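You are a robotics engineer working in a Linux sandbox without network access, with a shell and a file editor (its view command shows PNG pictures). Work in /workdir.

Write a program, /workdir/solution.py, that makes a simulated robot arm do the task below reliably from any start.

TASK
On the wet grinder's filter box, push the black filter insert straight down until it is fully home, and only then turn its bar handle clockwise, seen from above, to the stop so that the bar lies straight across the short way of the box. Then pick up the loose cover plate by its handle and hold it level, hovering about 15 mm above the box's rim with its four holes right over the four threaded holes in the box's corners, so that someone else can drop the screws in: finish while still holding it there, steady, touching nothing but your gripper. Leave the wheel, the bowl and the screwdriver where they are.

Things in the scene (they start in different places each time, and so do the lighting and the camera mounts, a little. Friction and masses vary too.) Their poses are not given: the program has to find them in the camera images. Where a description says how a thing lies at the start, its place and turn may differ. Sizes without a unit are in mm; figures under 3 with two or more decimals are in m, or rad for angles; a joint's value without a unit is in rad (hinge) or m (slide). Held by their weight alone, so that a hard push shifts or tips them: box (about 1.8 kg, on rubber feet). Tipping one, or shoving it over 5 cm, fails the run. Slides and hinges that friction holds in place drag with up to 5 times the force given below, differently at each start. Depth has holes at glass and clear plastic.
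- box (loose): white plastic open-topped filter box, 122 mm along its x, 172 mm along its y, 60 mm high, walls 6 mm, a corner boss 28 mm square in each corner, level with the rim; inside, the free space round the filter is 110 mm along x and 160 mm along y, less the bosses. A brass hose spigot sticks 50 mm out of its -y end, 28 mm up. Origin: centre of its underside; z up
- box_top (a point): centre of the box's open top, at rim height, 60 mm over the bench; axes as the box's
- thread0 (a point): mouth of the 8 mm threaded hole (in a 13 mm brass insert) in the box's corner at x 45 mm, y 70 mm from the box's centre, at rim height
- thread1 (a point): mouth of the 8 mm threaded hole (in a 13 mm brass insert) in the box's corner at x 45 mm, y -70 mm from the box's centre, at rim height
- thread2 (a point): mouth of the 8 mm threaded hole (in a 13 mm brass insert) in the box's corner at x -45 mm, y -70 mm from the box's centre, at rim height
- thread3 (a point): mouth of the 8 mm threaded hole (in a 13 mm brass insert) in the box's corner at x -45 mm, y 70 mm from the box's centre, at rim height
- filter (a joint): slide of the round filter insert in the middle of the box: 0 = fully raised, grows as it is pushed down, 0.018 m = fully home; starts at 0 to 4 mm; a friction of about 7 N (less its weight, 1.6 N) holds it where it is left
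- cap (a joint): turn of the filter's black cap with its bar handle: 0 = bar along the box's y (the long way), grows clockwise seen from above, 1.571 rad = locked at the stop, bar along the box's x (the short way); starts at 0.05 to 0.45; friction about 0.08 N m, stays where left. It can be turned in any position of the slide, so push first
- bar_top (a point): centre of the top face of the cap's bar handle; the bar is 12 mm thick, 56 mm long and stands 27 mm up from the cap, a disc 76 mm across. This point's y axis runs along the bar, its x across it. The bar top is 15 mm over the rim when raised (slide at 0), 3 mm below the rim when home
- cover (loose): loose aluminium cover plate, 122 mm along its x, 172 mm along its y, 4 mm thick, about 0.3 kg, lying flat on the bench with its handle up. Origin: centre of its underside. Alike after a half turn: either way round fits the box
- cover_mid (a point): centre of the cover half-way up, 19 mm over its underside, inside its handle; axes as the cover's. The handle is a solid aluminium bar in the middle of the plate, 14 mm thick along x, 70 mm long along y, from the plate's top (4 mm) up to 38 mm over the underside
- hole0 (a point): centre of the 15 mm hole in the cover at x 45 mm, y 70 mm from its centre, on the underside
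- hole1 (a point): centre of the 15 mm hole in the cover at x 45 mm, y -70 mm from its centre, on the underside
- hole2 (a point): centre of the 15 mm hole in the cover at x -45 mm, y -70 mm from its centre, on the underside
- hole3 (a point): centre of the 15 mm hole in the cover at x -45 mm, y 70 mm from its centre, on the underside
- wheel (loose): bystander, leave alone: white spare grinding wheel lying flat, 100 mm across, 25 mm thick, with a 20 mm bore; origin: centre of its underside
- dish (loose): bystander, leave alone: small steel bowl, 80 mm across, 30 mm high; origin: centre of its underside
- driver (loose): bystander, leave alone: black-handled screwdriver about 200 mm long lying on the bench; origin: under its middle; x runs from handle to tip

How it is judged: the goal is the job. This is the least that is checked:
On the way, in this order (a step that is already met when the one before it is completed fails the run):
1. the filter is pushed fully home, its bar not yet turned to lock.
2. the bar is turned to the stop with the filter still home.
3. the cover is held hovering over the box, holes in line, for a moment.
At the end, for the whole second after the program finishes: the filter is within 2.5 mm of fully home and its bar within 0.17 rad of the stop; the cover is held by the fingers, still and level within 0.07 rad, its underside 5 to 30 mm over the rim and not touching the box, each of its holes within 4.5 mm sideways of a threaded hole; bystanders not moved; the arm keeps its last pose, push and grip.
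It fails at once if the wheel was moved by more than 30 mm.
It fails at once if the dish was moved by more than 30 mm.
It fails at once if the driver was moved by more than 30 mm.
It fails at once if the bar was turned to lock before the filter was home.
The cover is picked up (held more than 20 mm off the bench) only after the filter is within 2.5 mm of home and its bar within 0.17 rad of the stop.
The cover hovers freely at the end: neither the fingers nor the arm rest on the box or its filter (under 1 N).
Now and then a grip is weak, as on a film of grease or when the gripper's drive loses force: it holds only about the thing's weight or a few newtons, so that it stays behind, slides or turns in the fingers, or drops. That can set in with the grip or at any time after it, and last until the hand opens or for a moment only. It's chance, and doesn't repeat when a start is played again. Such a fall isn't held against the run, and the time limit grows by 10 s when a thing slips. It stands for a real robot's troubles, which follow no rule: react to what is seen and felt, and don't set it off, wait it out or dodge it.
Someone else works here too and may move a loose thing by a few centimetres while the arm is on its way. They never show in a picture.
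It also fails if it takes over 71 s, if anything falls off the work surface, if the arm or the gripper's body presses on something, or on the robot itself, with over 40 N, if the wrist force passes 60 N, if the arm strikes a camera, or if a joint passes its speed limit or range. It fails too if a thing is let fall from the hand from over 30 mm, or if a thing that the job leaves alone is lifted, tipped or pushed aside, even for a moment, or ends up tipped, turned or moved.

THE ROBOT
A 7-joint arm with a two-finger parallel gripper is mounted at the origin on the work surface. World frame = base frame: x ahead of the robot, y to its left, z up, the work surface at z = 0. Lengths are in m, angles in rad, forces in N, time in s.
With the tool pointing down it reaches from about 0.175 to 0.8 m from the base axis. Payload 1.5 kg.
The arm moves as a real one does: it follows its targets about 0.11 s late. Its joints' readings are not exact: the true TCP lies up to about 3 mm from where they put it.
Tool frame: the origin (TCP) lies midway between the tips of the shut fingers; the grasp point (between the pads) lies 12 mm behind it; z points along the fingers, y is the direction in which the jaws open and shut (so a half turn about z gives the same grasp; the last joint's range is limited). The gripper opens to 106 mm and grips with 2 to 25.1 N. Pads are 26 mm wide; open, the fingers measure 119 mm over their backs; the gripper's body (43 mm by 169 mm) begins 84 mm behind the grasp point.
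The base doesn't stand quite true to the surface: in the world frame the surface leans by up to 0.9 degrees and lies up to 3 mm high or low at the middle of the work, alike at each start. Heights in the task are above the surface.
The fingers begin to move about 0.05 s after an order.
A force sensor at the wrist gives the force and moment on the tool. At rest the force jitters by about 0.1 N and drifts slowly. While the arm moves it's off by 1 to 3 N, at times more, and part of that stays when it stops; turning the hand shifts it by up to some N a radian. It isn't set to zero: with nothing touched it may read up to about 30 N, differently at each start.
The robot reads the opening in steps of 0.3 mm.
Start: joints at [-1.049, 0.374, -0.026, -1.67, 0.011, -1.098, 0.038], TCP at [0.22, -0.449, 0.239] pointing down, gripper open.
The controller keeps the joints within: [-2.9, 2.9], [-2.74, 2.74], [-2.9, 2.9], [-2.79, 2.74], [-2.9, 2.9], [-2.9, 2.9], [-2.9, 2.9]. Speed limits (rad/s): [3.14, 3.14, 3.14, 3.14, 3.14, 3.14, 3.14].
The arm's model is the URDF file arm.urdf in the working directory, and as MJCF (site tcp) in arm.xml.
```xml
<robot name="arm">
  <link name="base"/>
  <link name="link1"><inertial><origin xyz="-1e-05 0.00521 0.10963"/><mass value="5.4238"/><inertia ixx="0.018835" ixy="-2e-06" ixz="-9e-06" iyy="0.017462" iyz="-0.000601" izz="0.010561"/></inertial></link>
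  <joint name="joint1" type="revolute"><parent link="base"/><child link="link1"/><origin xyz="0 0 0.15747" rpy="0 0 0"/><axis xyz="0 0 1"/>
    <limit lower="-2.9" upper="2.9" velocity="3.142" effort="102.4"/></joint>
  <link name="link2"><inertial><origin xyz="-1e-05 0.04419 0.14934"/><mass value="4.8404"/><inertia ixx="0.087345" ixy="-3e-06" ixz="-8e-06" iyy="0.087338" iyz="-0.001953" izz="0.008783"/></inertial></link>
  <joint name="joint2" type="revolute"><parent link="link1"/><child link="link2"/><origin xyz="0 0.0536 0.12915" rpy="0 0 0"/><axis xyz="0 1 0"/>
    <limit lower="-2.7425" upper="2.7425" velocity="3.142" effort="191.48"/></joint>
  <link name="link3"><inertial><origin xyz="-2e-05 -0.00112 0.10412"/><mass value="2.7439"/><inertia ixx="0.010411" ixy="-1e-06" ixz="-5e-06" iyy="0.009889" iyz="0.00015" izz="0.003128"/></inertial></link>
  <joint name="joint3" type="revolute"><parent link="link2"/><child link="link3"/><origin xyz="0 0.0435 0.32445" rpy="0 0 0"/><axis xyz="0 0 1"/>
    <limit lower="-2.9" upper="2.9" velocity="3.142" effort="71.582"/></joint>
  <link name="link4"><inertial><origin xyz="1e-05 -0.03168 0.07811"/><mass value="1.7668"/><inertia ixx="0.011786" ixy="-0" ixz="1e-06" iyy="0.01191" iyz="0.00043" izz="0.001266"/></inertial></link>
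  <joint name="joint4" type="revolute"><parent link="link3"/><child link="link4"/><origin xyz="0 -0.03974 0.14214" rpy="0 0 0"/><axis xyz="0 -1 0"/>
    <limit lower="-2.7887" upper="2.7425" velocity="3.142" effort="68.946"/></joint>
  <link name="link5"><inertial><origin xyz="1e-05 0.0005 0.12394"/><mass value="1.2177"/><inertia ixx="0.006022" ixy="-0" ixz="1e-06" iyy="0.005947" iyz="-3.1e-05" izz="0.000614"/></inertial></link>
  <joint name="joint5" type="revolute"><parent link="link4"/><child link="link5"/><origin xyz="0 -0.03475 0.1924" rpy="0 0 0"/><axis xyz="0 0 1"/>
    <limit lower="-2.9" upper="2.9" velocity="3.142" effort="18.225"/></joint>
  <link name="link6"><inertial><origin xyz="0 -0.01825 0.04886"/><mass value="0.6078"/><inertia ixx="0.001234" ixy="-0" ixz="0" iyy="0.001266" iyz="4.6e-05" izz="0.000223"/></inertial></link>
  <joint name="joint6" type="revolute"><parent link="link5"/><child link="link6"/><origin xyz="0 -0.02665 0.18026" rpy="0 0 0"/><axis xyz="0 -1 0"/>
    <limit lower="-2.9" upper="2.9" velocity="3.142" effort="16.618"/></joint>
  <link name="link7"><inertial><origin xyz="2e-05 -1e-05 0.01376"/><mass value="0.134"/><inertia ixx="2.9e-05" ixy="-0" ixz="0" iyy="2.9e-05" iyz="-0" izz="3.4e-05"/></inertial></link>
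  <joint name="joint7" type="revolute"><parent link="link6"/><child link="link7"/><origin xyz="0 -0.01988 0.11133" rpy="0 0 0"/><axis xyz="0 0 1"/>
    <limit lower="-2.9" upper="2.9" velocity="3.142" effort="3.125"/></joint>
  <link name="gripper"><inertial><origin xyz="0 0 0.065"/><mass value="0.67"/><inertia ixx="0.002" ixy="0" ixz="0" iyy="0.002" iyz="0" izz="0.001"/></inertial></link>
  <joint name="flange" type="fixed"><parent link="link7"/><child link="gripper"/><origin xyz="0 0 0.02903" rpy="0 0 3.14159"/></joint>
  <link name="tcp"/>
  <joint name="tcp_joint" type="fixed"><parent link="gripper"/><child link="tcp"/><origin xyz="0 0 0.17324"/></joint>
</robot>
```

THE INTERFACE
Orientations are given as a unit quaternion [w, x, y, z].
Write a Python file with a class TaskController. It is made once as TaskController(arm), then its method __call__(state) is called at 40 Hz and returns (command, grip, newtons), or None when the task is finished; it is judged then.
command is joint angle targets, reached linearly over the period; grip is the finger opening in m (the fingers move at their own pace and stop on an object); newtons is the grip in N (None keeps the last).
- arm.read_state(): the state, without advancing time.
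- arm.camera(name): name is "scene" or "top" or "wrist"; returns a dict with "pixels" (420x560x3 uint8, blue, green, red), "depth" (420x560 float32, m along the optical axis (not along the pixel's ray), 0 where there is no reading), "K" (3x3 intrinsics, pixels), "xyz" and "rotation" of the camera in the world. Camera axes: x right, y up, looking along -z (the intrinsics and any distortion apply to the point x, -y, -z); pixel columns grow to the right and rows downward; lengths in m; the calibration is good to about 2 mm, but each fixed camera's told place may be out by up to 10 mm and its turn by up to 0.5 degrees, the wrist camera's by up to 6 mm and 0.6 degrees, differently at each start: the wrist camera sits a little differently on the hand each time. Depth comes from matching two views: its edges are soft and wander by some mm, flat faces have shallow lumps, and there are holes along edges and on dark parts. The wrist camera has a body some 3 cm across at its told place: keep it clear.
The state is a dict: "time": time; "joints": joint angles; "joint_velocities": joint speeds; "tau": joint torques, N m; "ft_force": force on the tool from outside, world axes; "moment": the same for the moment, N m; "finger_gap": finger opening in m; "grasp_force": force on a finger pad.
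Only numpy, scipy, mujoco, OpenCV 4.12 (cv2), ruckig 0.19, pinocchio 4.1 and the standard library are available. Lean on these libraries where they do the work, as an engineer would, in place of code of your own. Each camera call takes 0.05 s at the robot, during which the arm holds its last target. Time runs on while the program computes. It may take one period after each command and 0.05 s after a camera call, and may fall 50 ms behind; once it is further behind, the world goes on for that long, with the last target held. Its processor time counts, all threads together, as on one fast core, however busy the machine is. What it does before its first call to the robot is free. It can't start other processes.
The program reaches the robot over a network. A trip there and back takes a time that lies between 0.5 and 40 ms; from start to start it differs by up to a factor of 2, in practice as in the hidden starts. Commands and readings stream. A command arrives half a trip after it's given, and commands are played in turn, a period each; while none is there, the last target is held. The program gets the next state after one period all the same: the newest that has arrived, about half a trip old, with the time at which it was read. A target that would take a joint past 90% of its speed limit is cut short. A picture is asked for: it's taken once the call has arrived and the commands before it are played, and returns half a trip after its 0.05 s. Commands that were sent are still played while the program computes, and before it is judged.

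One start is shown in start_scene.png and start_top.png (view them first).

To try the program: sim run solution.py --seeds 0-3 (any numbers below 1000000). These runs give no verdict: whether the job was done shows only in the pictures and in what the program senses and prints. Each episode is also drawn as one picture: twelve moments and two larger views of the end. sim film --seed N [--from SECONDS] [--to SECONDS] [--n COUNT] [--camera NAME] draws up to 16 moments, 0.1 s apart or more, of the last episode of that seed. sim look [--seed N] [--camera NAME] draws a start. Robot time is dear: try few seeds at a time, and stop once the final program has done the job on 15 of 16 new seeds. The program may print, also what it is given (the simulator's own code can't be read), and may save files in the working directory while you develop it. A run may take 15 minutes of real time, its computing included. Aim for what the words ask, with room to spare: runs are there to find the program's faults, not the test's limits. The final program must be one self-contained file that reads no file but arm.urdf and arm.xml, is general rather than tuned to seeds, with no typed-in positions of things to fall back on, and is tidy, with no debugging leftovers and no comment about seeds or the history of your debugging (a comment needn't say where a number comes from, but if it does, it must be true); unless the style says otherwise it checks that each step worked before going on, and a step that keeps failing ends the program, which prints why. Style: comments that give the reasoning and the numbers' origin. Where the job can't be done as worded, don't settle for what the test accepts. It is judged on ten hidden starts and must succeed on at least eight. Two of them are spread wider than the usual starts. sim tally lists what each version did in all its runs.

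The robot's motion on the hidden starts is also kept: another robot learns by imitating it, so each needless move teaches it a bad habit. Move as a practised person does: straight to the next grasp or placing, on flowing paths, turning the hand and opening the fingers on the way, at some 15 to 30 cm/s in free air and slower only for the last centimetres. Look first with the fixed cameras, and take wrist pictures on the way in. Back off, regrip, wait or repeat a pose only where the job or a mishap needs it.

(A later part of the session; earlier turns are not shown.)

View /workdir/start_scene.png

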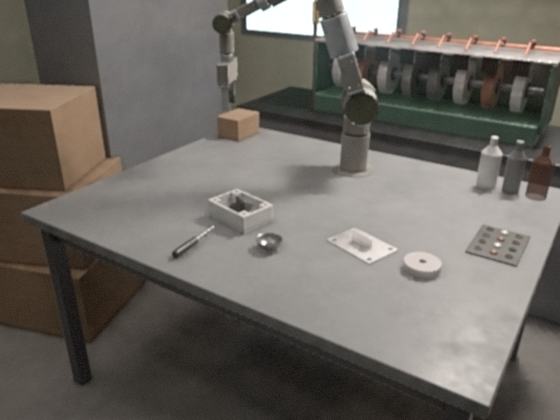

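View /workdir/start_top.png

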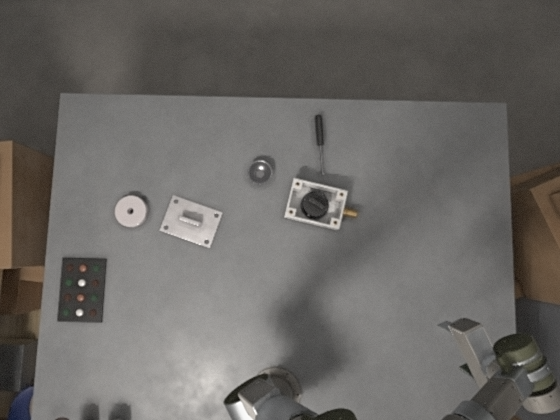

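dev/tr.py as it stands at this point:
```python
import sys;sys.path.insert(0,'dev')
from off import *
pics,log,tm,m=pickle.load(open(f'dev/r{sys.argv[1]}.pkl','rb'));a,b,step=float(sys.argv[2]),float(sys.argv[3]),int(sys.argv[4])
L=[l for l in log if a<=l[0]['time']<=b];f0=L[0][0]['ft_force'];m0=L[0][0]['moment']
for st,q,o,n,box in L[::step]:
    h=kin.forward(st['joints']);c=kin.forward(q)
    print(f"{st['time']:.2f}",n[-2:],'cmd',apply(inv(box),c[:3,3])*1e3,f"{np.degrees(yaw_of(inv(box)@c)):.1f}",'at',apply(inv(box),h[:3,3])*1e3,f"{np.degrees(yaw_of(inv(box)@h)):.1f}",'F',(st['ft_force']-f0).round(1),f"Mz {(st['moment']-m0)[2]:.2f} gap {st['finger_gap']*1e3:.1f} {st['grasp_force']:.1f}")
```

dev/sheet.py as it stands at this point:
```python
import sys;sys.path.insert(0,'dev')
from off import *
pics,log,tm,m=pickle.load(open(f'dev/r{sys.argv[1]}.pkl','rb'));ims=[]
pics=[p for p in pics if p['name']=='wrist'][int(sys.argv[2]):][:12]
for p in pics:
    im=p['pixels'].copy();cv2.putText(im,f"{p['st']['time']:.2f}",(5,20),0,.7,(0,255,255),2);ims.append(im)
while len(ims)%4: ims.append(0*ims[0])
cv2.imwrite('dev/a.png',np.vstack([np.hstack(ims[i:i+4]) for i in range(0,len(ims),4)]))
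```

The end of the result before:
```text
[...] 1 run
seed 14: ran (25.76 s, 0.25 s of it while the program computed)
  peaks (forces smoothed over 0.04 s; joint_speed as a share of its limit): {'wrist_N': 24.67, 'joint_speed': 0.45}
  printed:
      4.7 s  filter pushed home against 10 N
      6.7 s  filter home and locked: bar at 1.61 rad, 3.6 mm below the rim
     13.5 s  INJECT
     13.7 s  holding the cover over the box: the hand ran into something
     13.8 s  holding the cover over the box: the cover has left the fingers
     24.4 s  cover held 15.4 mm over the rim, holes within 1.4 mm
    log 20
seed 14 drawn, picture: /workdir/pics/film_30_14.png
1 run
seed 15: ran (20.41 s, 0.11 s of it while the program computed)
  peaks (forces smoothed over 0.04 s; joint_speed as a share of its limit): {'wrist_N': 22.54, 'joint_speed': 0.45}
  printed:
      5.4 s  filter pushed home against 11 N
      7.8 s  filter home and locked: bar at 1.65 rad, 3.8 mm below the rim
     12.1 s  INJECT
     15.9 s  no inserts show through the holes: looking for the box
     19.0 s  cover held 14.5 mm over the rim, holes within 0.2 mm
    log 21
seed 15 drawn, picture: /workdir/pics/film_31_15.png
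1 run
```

```bash
cd /workdir; python3 dev/tr.py 18 5.1 8.3 3 | cut -c1-190;  python3 dev/tr.py 20 13.4 22 6 | cut -c1-190; python3 dev/sheet.py 20 5; sim film --seed 14 --from 13.3 --to 22 --n 16
```

View /workdir/dev/a.png

```text
5.10 ['turn_to_stop', 'grip'] cmd [ 0.   0.  29.5] -101.1 at [ 2.01 -0.69 28.79] -101.1 F [0. 0. 0.] Mz 0.00 gap 24.0 2.6
5.17 ['lock_filter', 'turn_to_stop'] cmd [-0.   0.  29.5] -101.1 at [ 0.45 -0.69 28.87] -101.3 F [ 3.3 -0.2 -3.6] Mz -0.13 gap 11.9 26.5
5.25 ['lock_filter', 'turn_to_stop'] cmd [-0.   0.  29.5] -101.4 at [ 0.41 -0.71 28.9 ] -101.2 F [ 4.6 -2.8 -4.6] Mz -0.08 gap 12.1 3.6
5.33 ['lock_filter', 'turn_to_stop'] cmd [-0.   0.  29.5] -102.4 at [ 0.33 -0.61 28.9 ] -101.2 F [ 3.5  0.5 -4.1] Mz -0.04 gap 12.1 3.1
5.40 ['lock_filter', 'turn_to_stop'] cmd [-0.   0.  29.5] -104.7 at [ 0.39 -0.66 28.91] -101.3 F [ 4.3 -1.8 -4.8] Mz -0.01 gap 12.1 2.9
5.47 ['lock_filter', 'turn_to_stop'] cmd [-0.   0.  29.5] -108.3 at [ 0.37 -0.55 28.92] -102.2 F [ 4.1 -1.2 -5.4] Mz 0.09 gap 12.1 3.3
5.55 ['lock_filter', 'turn_to_stop'] cmd [-0.   0.  29.5] -113.1 at [ 0.38 -0.32 28.93] -104.2 F [ 3.9 -0.6 -5.1] Mz 0.10 gap 12.9 3.1
5.62 ['turn_to_stop', 'brake'] cmd [-0.   0.  29.5] -118.6 at [ 0.47 -0.03 28.94] -107.4 F [ 3.6 -2.1 -5.3] Mz 0.10 gap 14.3 3.0
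5.70 ['turn_to_stop', 'brake'] cmd [-0.   0.  29.5] -122.3 at [ 0.57  0.55 28.93] -111.8 F [ 2.8 -3.1 -5. ] Mz 0.13 gap 16.4 3.3
5.78 ['turn_to_stop', 'brake'] cmd [-0.   0.  29.5] -123.8 at [ 0.7   1.2  28.93] -116.7 F [ 2.4 -3.7 -4.5] Mz 0.14 gap 18.5 3.8
5.85 ['turn_to_stop', 'grip'] cmd [ 0.   0.  29.5] -123.8 at [ 0.83  1.83 28.93] -120.5 F [ 2.2 -4.1 -3.9] Mz 0.19 gap 20.6 4.5
5.92 ['turn_to_stop', 'grip'] cmd [ 0.   0.  29.5] -123.8 at [ 0.91  1.85 28.91] -122.3 F [ 2.6 -3.5 -3.6] Mz 0.28 gap 19.3 10.0
6.00 ['turn_to_stop', 'grip'] cmd [ 0.   0.  29.5] -123.8 at [ 0.78  1.37 28.95] -123.1 F [ 2.9 -3.2 -5. ] Mz 0.28 gap 19.0 19.8
6.08 ['turn_to_stop', 'grip'] cmd [-0.   0.  29.5] -123.8 at [ 0.73  1.26 28.95] -123.4 F [ 2.6 -2.6 -4.9] Mz 0.32 gap 18.5 19.9
6.15 ['turn_to_stop', 'grip'] cmd [ 0.  -0.  29.5] -123.8 at [ 0.74  1.23 28.95] -123.5 F [ 2.8 -3.3 -5.3] Mz 0.33 gap 18.5 19.9
6.22 ['turn_to_stop', 'grip'] cmd [ 0.   0.  29.5] -123.8 at [ 0.73  1.24 28.96] -123.6 F [ 2.6 -2.9 -5.6] Mz 0.33 gap 18.5 19.8
6.30 ['turn_to_stop', 'grip'] cmd [ 0.  -0.  29.5] -123.8 at [ 0.69  1.1  28.95] -123.7 F [ 2.6 -3.2 -5.6] Mz 0.30 gap 18.2 20.1
6.38 ['turn_to_stop', 'grip'] cmd [-0.   0.  29.5] -123.8 at [ 0.69  1.09 28.96] -123.7 F [ 2.4 -3.2 -6. ] Mz 0.31 gap 18.2 20.1
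6.45 ['turn_to_stop', 'grip'] cmd [ 0.  -0.  29.5] -123.8 at [ 0.7   1.09 28.96] -123.7 F [ 2.4 -3.4 -6.2] Mz 0.30 gap 18.2 20.1
6.53 ['turn_to_stop', 'grip'] cmd [ 0.   0.  29.5] -123.8 at [ 0.7   1.08 28.97] -123.8 F [ 2.3 -3.5 -6.5] Mz 0.33 gap 18.2 20.1
6.60 ['turn_to_stop', 'grip'] cmd [ 0.  -0.  29.5] -123.8 at [ 0.69  1.08 28.97] -123.8 F [ 2.4 -3.5 -6.6] Mz 0.31 gap 18.2 20.1
6.67 ['turn_to_stop', 'grip'] cmd [ 0.   0.  29.5] -123.8 at [ 0.24  0.25 29.06] -124.3 F [ 3.5 -2.1 -6.3] Mz 0.02 gap 20.1 0.0
6.75 ['turn_to_stop', 'grip'] cmd [ 0.  -0.  29.5] -123.8 at [ 0.2  -0.39 29.35] -123.8 F [ 2.9 -3.9 -7. ] Mz 0.32 gap 17.7 20.3
6.83 ['turn_to_stop', 'grip'] cmd [-0.   0.  29.5] -123.8 at [ 0.16 -0.35 29.34] -123.9 F [ 2.7 -2.5 -6.5] Mz 0.30 gap 17.7 20.2
6.90 ['turn_to_stop', 'grip'] cmd [ 0.  -0.  29.5] -123.8 at [ 0.12 -0.48 29.33] -123.8 F [ 3.  -2.9 -7. ] Mz 0.32 gap 17.2 20.5
6.97 ['turn_to_stop', 'grip'] cmd [ 0.   0.  29.5] -123.8 at [ 0.13 -0.5  29.33] -123.8 F [ 3.2 -3.2 -7. ] Mz 0.32 gap 17.2 20.5
7.05 ['turn_to_stop', 'grip'] cmd [ 0.  -0.  29.5] -123.8 at [ 0.1  -0.48 29.33] -123.9 F [ 2.8 -2.3 -6.7] Mz 0.31 gap 17.2 20.5
7.12 ['turn_to_stop', 'grip'] cmd [-0.   0.  29.5] -123.8 at [ 0.12 -0.49 29.33] -123.8 F [ 2.9 -2.8 -6.9] Mz 0.32 gap 17.2 20.5
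7.20 ['turn_to_stop', 'grip'] cmd [ 0.  -0.  29.5] -123.8 at [ 0.12 -0.49 29.33] -123.8 F [ 3.  -2.8 -6.8] Mz 0.32 gap 17.2 20.5
7.28 ['grip', 'let_go'] cmd [ 0.   0.  29.5] -123.8 at [ 0.11 -0.48 29.33] -123.8 F [ 2.8 -2.5 -6.8] Mz 0.32 gap 17.2 20.5
7.35 ['grip', 'let_go'] cmd [ 0.  -0.  29.5] -123.8 at [ 0.12 -0.49 29.33] -123.8 F [ 3.  -2.8 -6.9] Mz 0.30 gap 17.2 20.5
7.42 ['turn_to_stop', 'grip'] cmd [ 0.   0.  29.5] -123.8 at [-0.92 -1.25 29.75] -124.3 F [ 4.  -2.2 -5.7] Mz 0.02 gap 23.2 0.0
7.50 ['turn_to_stop', 'grip'] cmd [ 0.  -0.  29.5] -123.8 at [-1.63 -1.73 30.39] -124.3 F [ 4.2 -2.4 -5.2] Mz 0.02 gap 28.2 0.0
7.58 ['turn_to_stop', 'grip'] cmd [-0.   0.  29.5] -123.8 at [-1.14 -1.91 30.19] -124.2 F [ 3.6 -0.6 -4.1] Mz 0.09 gap 19.3 2.7
7.65 ['turn_to_stop', 'grip'] cmd [ 0.  -0.  29.5] -123.8 at [-0.69 -2.45 30.18] -123.8 F [ 3.5 -2.6 -5.1] Mz 0.32 gap 16.6 21.0
7.72 ['turn_to_stop', 'grip'] cmd [ 0.   0.  29.5] -123.8 at [-0.72 -2.43 30.17] -123.8 F [ 3.3 -2.1 -4.7] Mz 0.31 gap 16.4 20.8
7.80 ['turn_to_stop', 'grip'] cmd [ 0.  -0.  29.5] -123.8 at [-0.75 -2.39 30.17] -123.9 F [ 3.1 -0.8 -4.3] Mz 0.30 gap 16.4 20.9
7.88 ['turn_to_stop', 'grip'] cmd [-0.   0.  29.5] -123.8 at [-0.7  -2.44 30.18] -123.8 F [ 3.5 -2.5 -4.9] Mz 0.29 gap 16.4 20.8
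7.95 ['turn_to_stop', 'grip'] cmd [ 0.  -0.  29.5] -123.8 at [-0.73 -2.41 30.17] -123.8 F [ 3.2 -1.4 -4.7] Mz 0.28 gap 16.4 20.9
8.03 ['turn_to_stop', 'grip'] cmd [ 0.   0.  29.5] -123.8 at [-0.72 -2.41 30.17] -123.8 F [ 3.2 -1.6 -4.7] Mz 0.30 gap 16.4 20.9
8.10 ['grip', 'let_go'] cmd [ 0.  -0.  29.5] -123.8 at [-0.71 -2.43 30.18] -123.8 F [ 3.4 -2.  -4.8] Mz 0.29 gap 16.4 20.8
8.18 ['grip', 'let_go'] cmd [ 0.   0.  29.5] -123.8 at [-0.73 -2.41 30.17] -123.8 F [ 3.4 -1.5 -4.7] Mz 0.30 gap 16.4 20.9
8.25 ['rise', 'until'] cmd [ 0.  -0.  29.6] -123.8 at [-1.23 -2.41 30.23] -124.3 F [ 4.2 -2.2 -5.5] Mz 0.03 gap 22.7 0.0
13.41 ['carry_cover', 'until'] cmd [ 38.93 109.59  99.36] -70.1 at [ 51.14 147.6   99.77] -63.3 F [0. 0. 0.] Mz 0.00 gap 14.0 25.0
13.56 ['carry_cover', 'until'] cmd [26.42 74.24 99.68] -76.4 at [ 38.57 112.41 100.01] -69.7 F [ 1.1 -0.3 -0.3] Mz 0.01 gap 14.0 25.0
13.71 ['set_down', 'until'] cmd [ 29.22  83.39 101.35] -74.8 at [ 27.48  77.86 101.68] -75.9 F [0.7 1.3 3.7] Mz 0.09 gap 17.7 0.1
13.86 ['persist', 'brake'] cmd [ 31.11  88.71 101.28] -73.9 at [ 19.77  72.56 101.71] -76.6 F [-3.5 -1.7  4.4] Mz 0.04 gap 3.7 0.2
14.01 ['persist', 'brake'] cmd [ 32.8   93.45 101.23] -73.0 at [ 29.72  86.18 102.23] -74.2 F [0.2 0.5 5.5] Mz 0.06 gap 0.5 0.9
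14.16 ['follow_fall', 'until'] cmd [ 32.    91.69 103.28] -73.0 at [ 31.97  93.73 101.49] -73.1 F [-0.7  1.1  5.4] Mz 0.02 gap 4.0 0.8
14.31 ['follow_fall', 'until'] cmd [ 27.39  81.59 115.09] -73.0 at [ 31.63  93.07 102.41] -72.9 F [0.6 0.9 3.3] Mz 0.02 gap 33.8 0.0
14.46 ['follow_fall', 'until'] cmd [ 21.14  67.9  131.1 ] -73.0 at [ 27.57  82.97 113.79] -73.0 F [-0.   0.3  3.8] Mz 0.03 gap 67.1 0.0
14.61 ['follow_fall', 'until'] cmd [ 17.43  59.74 140.64] -73.0 at [ 21.49  68.39 130.13] -73.1 F [ 0.5 -0.4  4. ] Mz 0.02 gap 79.5 0.0
14.76 ['follow_fall', 'until'] cmd [ 17.05  58.91 141.62] -73.0 at [ 17.45  59.44 140.26] -73.2 F [ 0.4 -0.4  4.4] Mz 0.01 gap 80.0 0.0
15.03 ['follow_fall', 'until'] cmd [ 17.02  58.97 146.07] -73.0 at [ 16.87  59.1  141.47] -73.0 F [0.5 0.1 3.9] Mz 0.03 gap 80.0 0.0
15.18 ['follow_fall', 'until'] cmd [ 16.9   59.24 166.06] -73.0 at [ 16.4   59.59 145.25] -73.0 F [0.4 0.2 3.3] Mz 0.03 gap 80.0 0.0
15.33 ['follow_fall', 'until'] cmd [ 16.73  59.64 194.89] -73.0 at [ 16.53  59.5  164.36] -73.0 F [1.2 0.6 3.4] Mz 0.03 gap 80.0 0.0
15.48 ['follow_fall', 'until'] cmd [ 16.6   59.93 216.14] -73.0 at [ 16.76  59.37 192.94] -73.0 F [ 0.4 -0.4  4.8] Mz 0.01 gap 80.0 0.0
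15.63 ['follow_fall', 'until'] cmd [ 16.57  60.   221.56] -73.0 at [ 16.93  59.27 215.45] -73.0 F [0.8 0.5 4.4] Mz 0.02 gap 80.0 0.0
15.92 ['follow_fall', 'until'] cmd [ 16.56  60.01 222.44] -73.0 at [ 16.12  60.05 221.49] -73.1 F [0.5 0.2 4. ] Mz 0.01 gap 80.0 0.0
16.07 ['follow_fall', 'until'] cmd [ 16.5   60.17 234.01] -73.0 at [ 16.13  60.23 222.03] -73.1 F [0.3 0.2 3.7] Mz 0.02 gap 80.0 0.0
16.22 ['follow_fall', 'until'] cmd [ 16.34  60.53 260.38] -73.0 at [ 15.87  60.55 232.53] -73.1 F [0.5 0.2 3.3] Mz 0.02 gap 80.0 0.0
16.37 ['follow_fall', 'until'] cmd [ 16.18  60.9  287.44] -73.0 at [ 16.16  60.41 258.23] -73.1 F [0.5 0.8 3.9] Mz 0.02 gap 80.0 0.0
16.52 ['follow_fall', 'until'] cmd [ 16.1   61.08 300.41] -73.0 at [ 16.43  60.44 285.72] -73.0 F [0.2 0.3 4.3] Mz 0.03 gap 80.0 0.0
16.67 ['resurvey', 'until'] cmd [ 16.08  61.09 301.59] -73.0 at [ 16.36  60.66 300.01] -73.0 F [0.6 0.3 4.4] Mz 0.02 gap 80.0 0.0
16.82 ['resurvey', 'until'] cmd [ 12.23  59.02 300.75] -73.2 at [ 15.79  61.22 301.18] -73.0 F [0.4 0.2 4.1] Mz 0.02 gap 80.0 0.0
16.97 ['resurvey', 'until'] cmd [ -5.42  49.55 296.91] -73.7 at [ 13.99  59.63 301.11] -73.0 F [1.1 0.8 4.4] Mz 0.04 gap 80.0 0.0
17.12 ['resurvey', 'until'] cmd [-37.93  32.11 289.83] -74.7 at [ -3.19  50.58 297.3 ] -73.5 F [0.6 0.6 4.4] Mz 0.03 gap 80.0 0.0
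17.27 ['resurvey', 'until'] cmd [-76.72  11.3  281.38] -75.9 at [-34.64  33.47 290.83] -74.5 F [0.1 0.6 4.4] Mz 0.03 gap 80.0 0.0
17.42 ['resurvey', 'until'] cmd [-115.66   -9.6   272.9 ] -77.1 at [-73.22  12.7  282.69] -75.8 F [0.2 0.8 4.6] Mz 0.04 gap 80.0 0.0
17.57 ['resurvey', 'until'] cmd [-154.61  -30.49  264.42] -78.3 at [-112.22   -8.26  274.32] -77.0 F [ 0.4 -0.5  4.2] Mz 0.03 gap 80.0 0.0
17.72 ['resurvey', 'until'] cmd [-193.55  -51.38  255.94] -79.5 at [-151.13  -29.26  266.76] -78.2 F [0.6 0.6 4.4] Mz 0.04 gap 80.0 0.0
17.87 ['resurvey', 'until'] cmd [-232.28  -72.17  247.5 ] -80.7 at [-190.11  -50.09  258.2 ] -79.4 F [-0.4  0.1  4.5] Mz 0.04 gap 80.0 0.0
18.02 ['resurvey', 'until'] cmd [-264.3   -89.34  240.53] -81.7 at [-229.43  -69.52  248.62] -80.6 F [ 1.3 -0.3  4.1] Mz 0.06 gap 80.0 0.0
18.17 ['resurvey', 'until'] cmd [-281.33  -98.48  236.82] -82.2 at [-262.72  -86.93  241.23] -81.7 F [0.3 0.  3.5] Mz 0.06 gap 80.0 0.0
18.32 ['resurvey', 'until'] cmd [-284.81 -100.35  236.06] -82.3 at [-281.42  -96.83  237.06] -82.3 F [-0.2 -0.4  3.7] Mz 0.06 gap 80.0 0.0
18.59 ['approach', 'until'] cmd [-283.7   -99.27  235.59] -82.3 at [-284.45 -100.06  236.38] -82.2 F [0.6 0.3 3.9] Mz 0.05 gap 80.0 0.0
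18.74 ['approach', 'until'] cmd [-273.75  -89.66  231.46] -82.1 at [-283.91 -100.56  236.16] -82.3 F [ 0.4 -0.4  4.7] Mz 0.07 gap 80.0 0.0
18.89 ['approach', 'until'] cmd [-251.5   -68.16  222.22] -81.8 at [-274.83  -91.01  231.35] -82.2 F [ 0.3 -0.8  3.6] Mz 0.06 gap 80.0 0.0
19.04 ['approach', 'until'] cmd [-221.25  -38.93  209.65] -81.4 at [-253.16  -70.49  222.99] -81.9 F [ 0.5 -1.   3.3] Mz 0.06 gap 80.0 0.0
19.19 ['approach', 'until'] cmd [-190.25   -8.97  196.77] -81.0 at [-223.16  -41.92  211.18] -81.4 F [-0.2 -0.8  3.8] Mz 0.06 gap 80.0 0.0
19.34 ['approach', 'until'] cmd [-159.24   20.99  183.89] -80.5 at [-192.01  -12.03  198.58] -81.0 F [ 0.3 -0.   3.6] Mz 0.06 gap 80.0 0.0
19.49 ['approach', 'until'] cmd [-128.23   50.95  171.01] -80.1 at [-160.91   17.86  185.83] -80.5 F [0.3 0.1 3.7] Mz 0.04 gap 80.0 0.0
19.64 ['approach', 'until'] cmd [-97.23  80.91 158.13] -79.7 at [-129.81   47.74  173.35] -80.1 F [-0.2 -0.2  4.4] Mz 0.04 gap 80.0 0.0
19.79 ['approach', 'until'] cmd [-66.22 110.87 145.25] -79.2 at [-98.57  77.54 160.96] -79.6 F [-0.2  0.3  3.8] Mz 0.03 gap 80.0 0.0
19.94 ['approach', 'until'] cmd [-35.21 140.83 132.37] -78.8 at [-67.4 107.5 148.1] -79.2 F [ 0.5 -0.   4.7] Mz 0.06 gap 80.0 0.0
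20.09 ['approach', 'until'] cmd [ -4.39 170.62 119.56] -78.4 at [-36.24 137.53 135.17] -78.8 F [0.5 0.2 4. ] Mz 0.05 gap 80.0 0.0
20.24 ['approach', 'until'] cmd [ 20.97 195.12 109.03] -78.0 at [ -6.94 168.42 121.52] -78.3 F [ 1.  -0.9  4.2] Mz 0.04 gap 80.0 0.0
20.39 ['approach', 'until'] cmd [ 34.37 208.05 102.63] -77.8 at [ 19.07 193.72 110.61] -77.8 F [0.7 1.1 4.2] Mz 0.04 gap 80.0 0.0
20.62 ['approach', 'until'] cmd [ 37.14 210.22  91.68] -77.8 at [ 36.21 210.42  99.46] -77.6 F [1.1 0.3 3.9] Mz 0.03 gap 80.0 0.0
20.77 ['approach', 'until'] cmd [ 37.87 205.26  80.39] -78.2 at [ 39.52 209.15  93.73] -77.8 F [0.8 0.2 4.5] Mz 0.05 gap 80.0 0.0
20.93 ['approach', 'until'] cmd [ 38.41 201.73  67.96] -78.5 at [ 38.48 205.93  81.24] -78.2 F [0.7 0.1 3.8] Mz 0.04 gap 80.0 0.0
21.07 ['grasp_handle', 'until'] cmd [ 38.5  201.51  53.2 ] -78.5 at [ 38.9  201.8   68.94] -78.5 F [0.7 0.3 4.4] Mz 0.05 gap 80.0 0.0
21.23 ['grasp_handle', 'until'] cmd [ 38.56 201.38  39.21] -78.5 at [ 38.61 201.42  54.14] -78.4 F [0.2 0.6 4.1] Mz 0.06 gap 80.0 0.0
21.38 ['grasp_handle', 'until'] cmd [ 38.62 201.28  24.3 ] -78.5 at [ 38.84 201.31  40.12] -78.4 F [0.2 0.1 4.2] Mz 0.06 gap 80.0 0.0
21.52 ['grasp_handle', 'until'] cmd [ 38.68 201.2   11.84] -78.5 at [ 38.87 201.26  25.28] -78.4 F [ 0.7 -0.3  3.8] Mz 0.04 gap 80.0 0.0
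21.68 ['grasp_handle', 'grip'] cmd [ 38.68 201.18   9.66] -78.5 at [ 38.28 201.35  12.49] -78.5 F [0.6 0.1 3.7] Mz 0.05 gap 76.3 0.0
21.82 ['grasp_handle', 'grip'] cmd [ 38.68 201.18   9.66] -78.5 at [ 38.68 201.04   9.76] -78.5 F [0.6 0.2 4. ] Mz 0.03 gap 46.7 0.0
21.98 ['lift_cover', 'until'] cmd [ 38.68 201.18   9.67] -78.5 at [ 38.75 200.94   9.78] -78.5 F [ 0.4 -0.2  4.4] Mz 0.04 gap 14.0 15.9
picture: /workdir/pics/part_0_14.png
```

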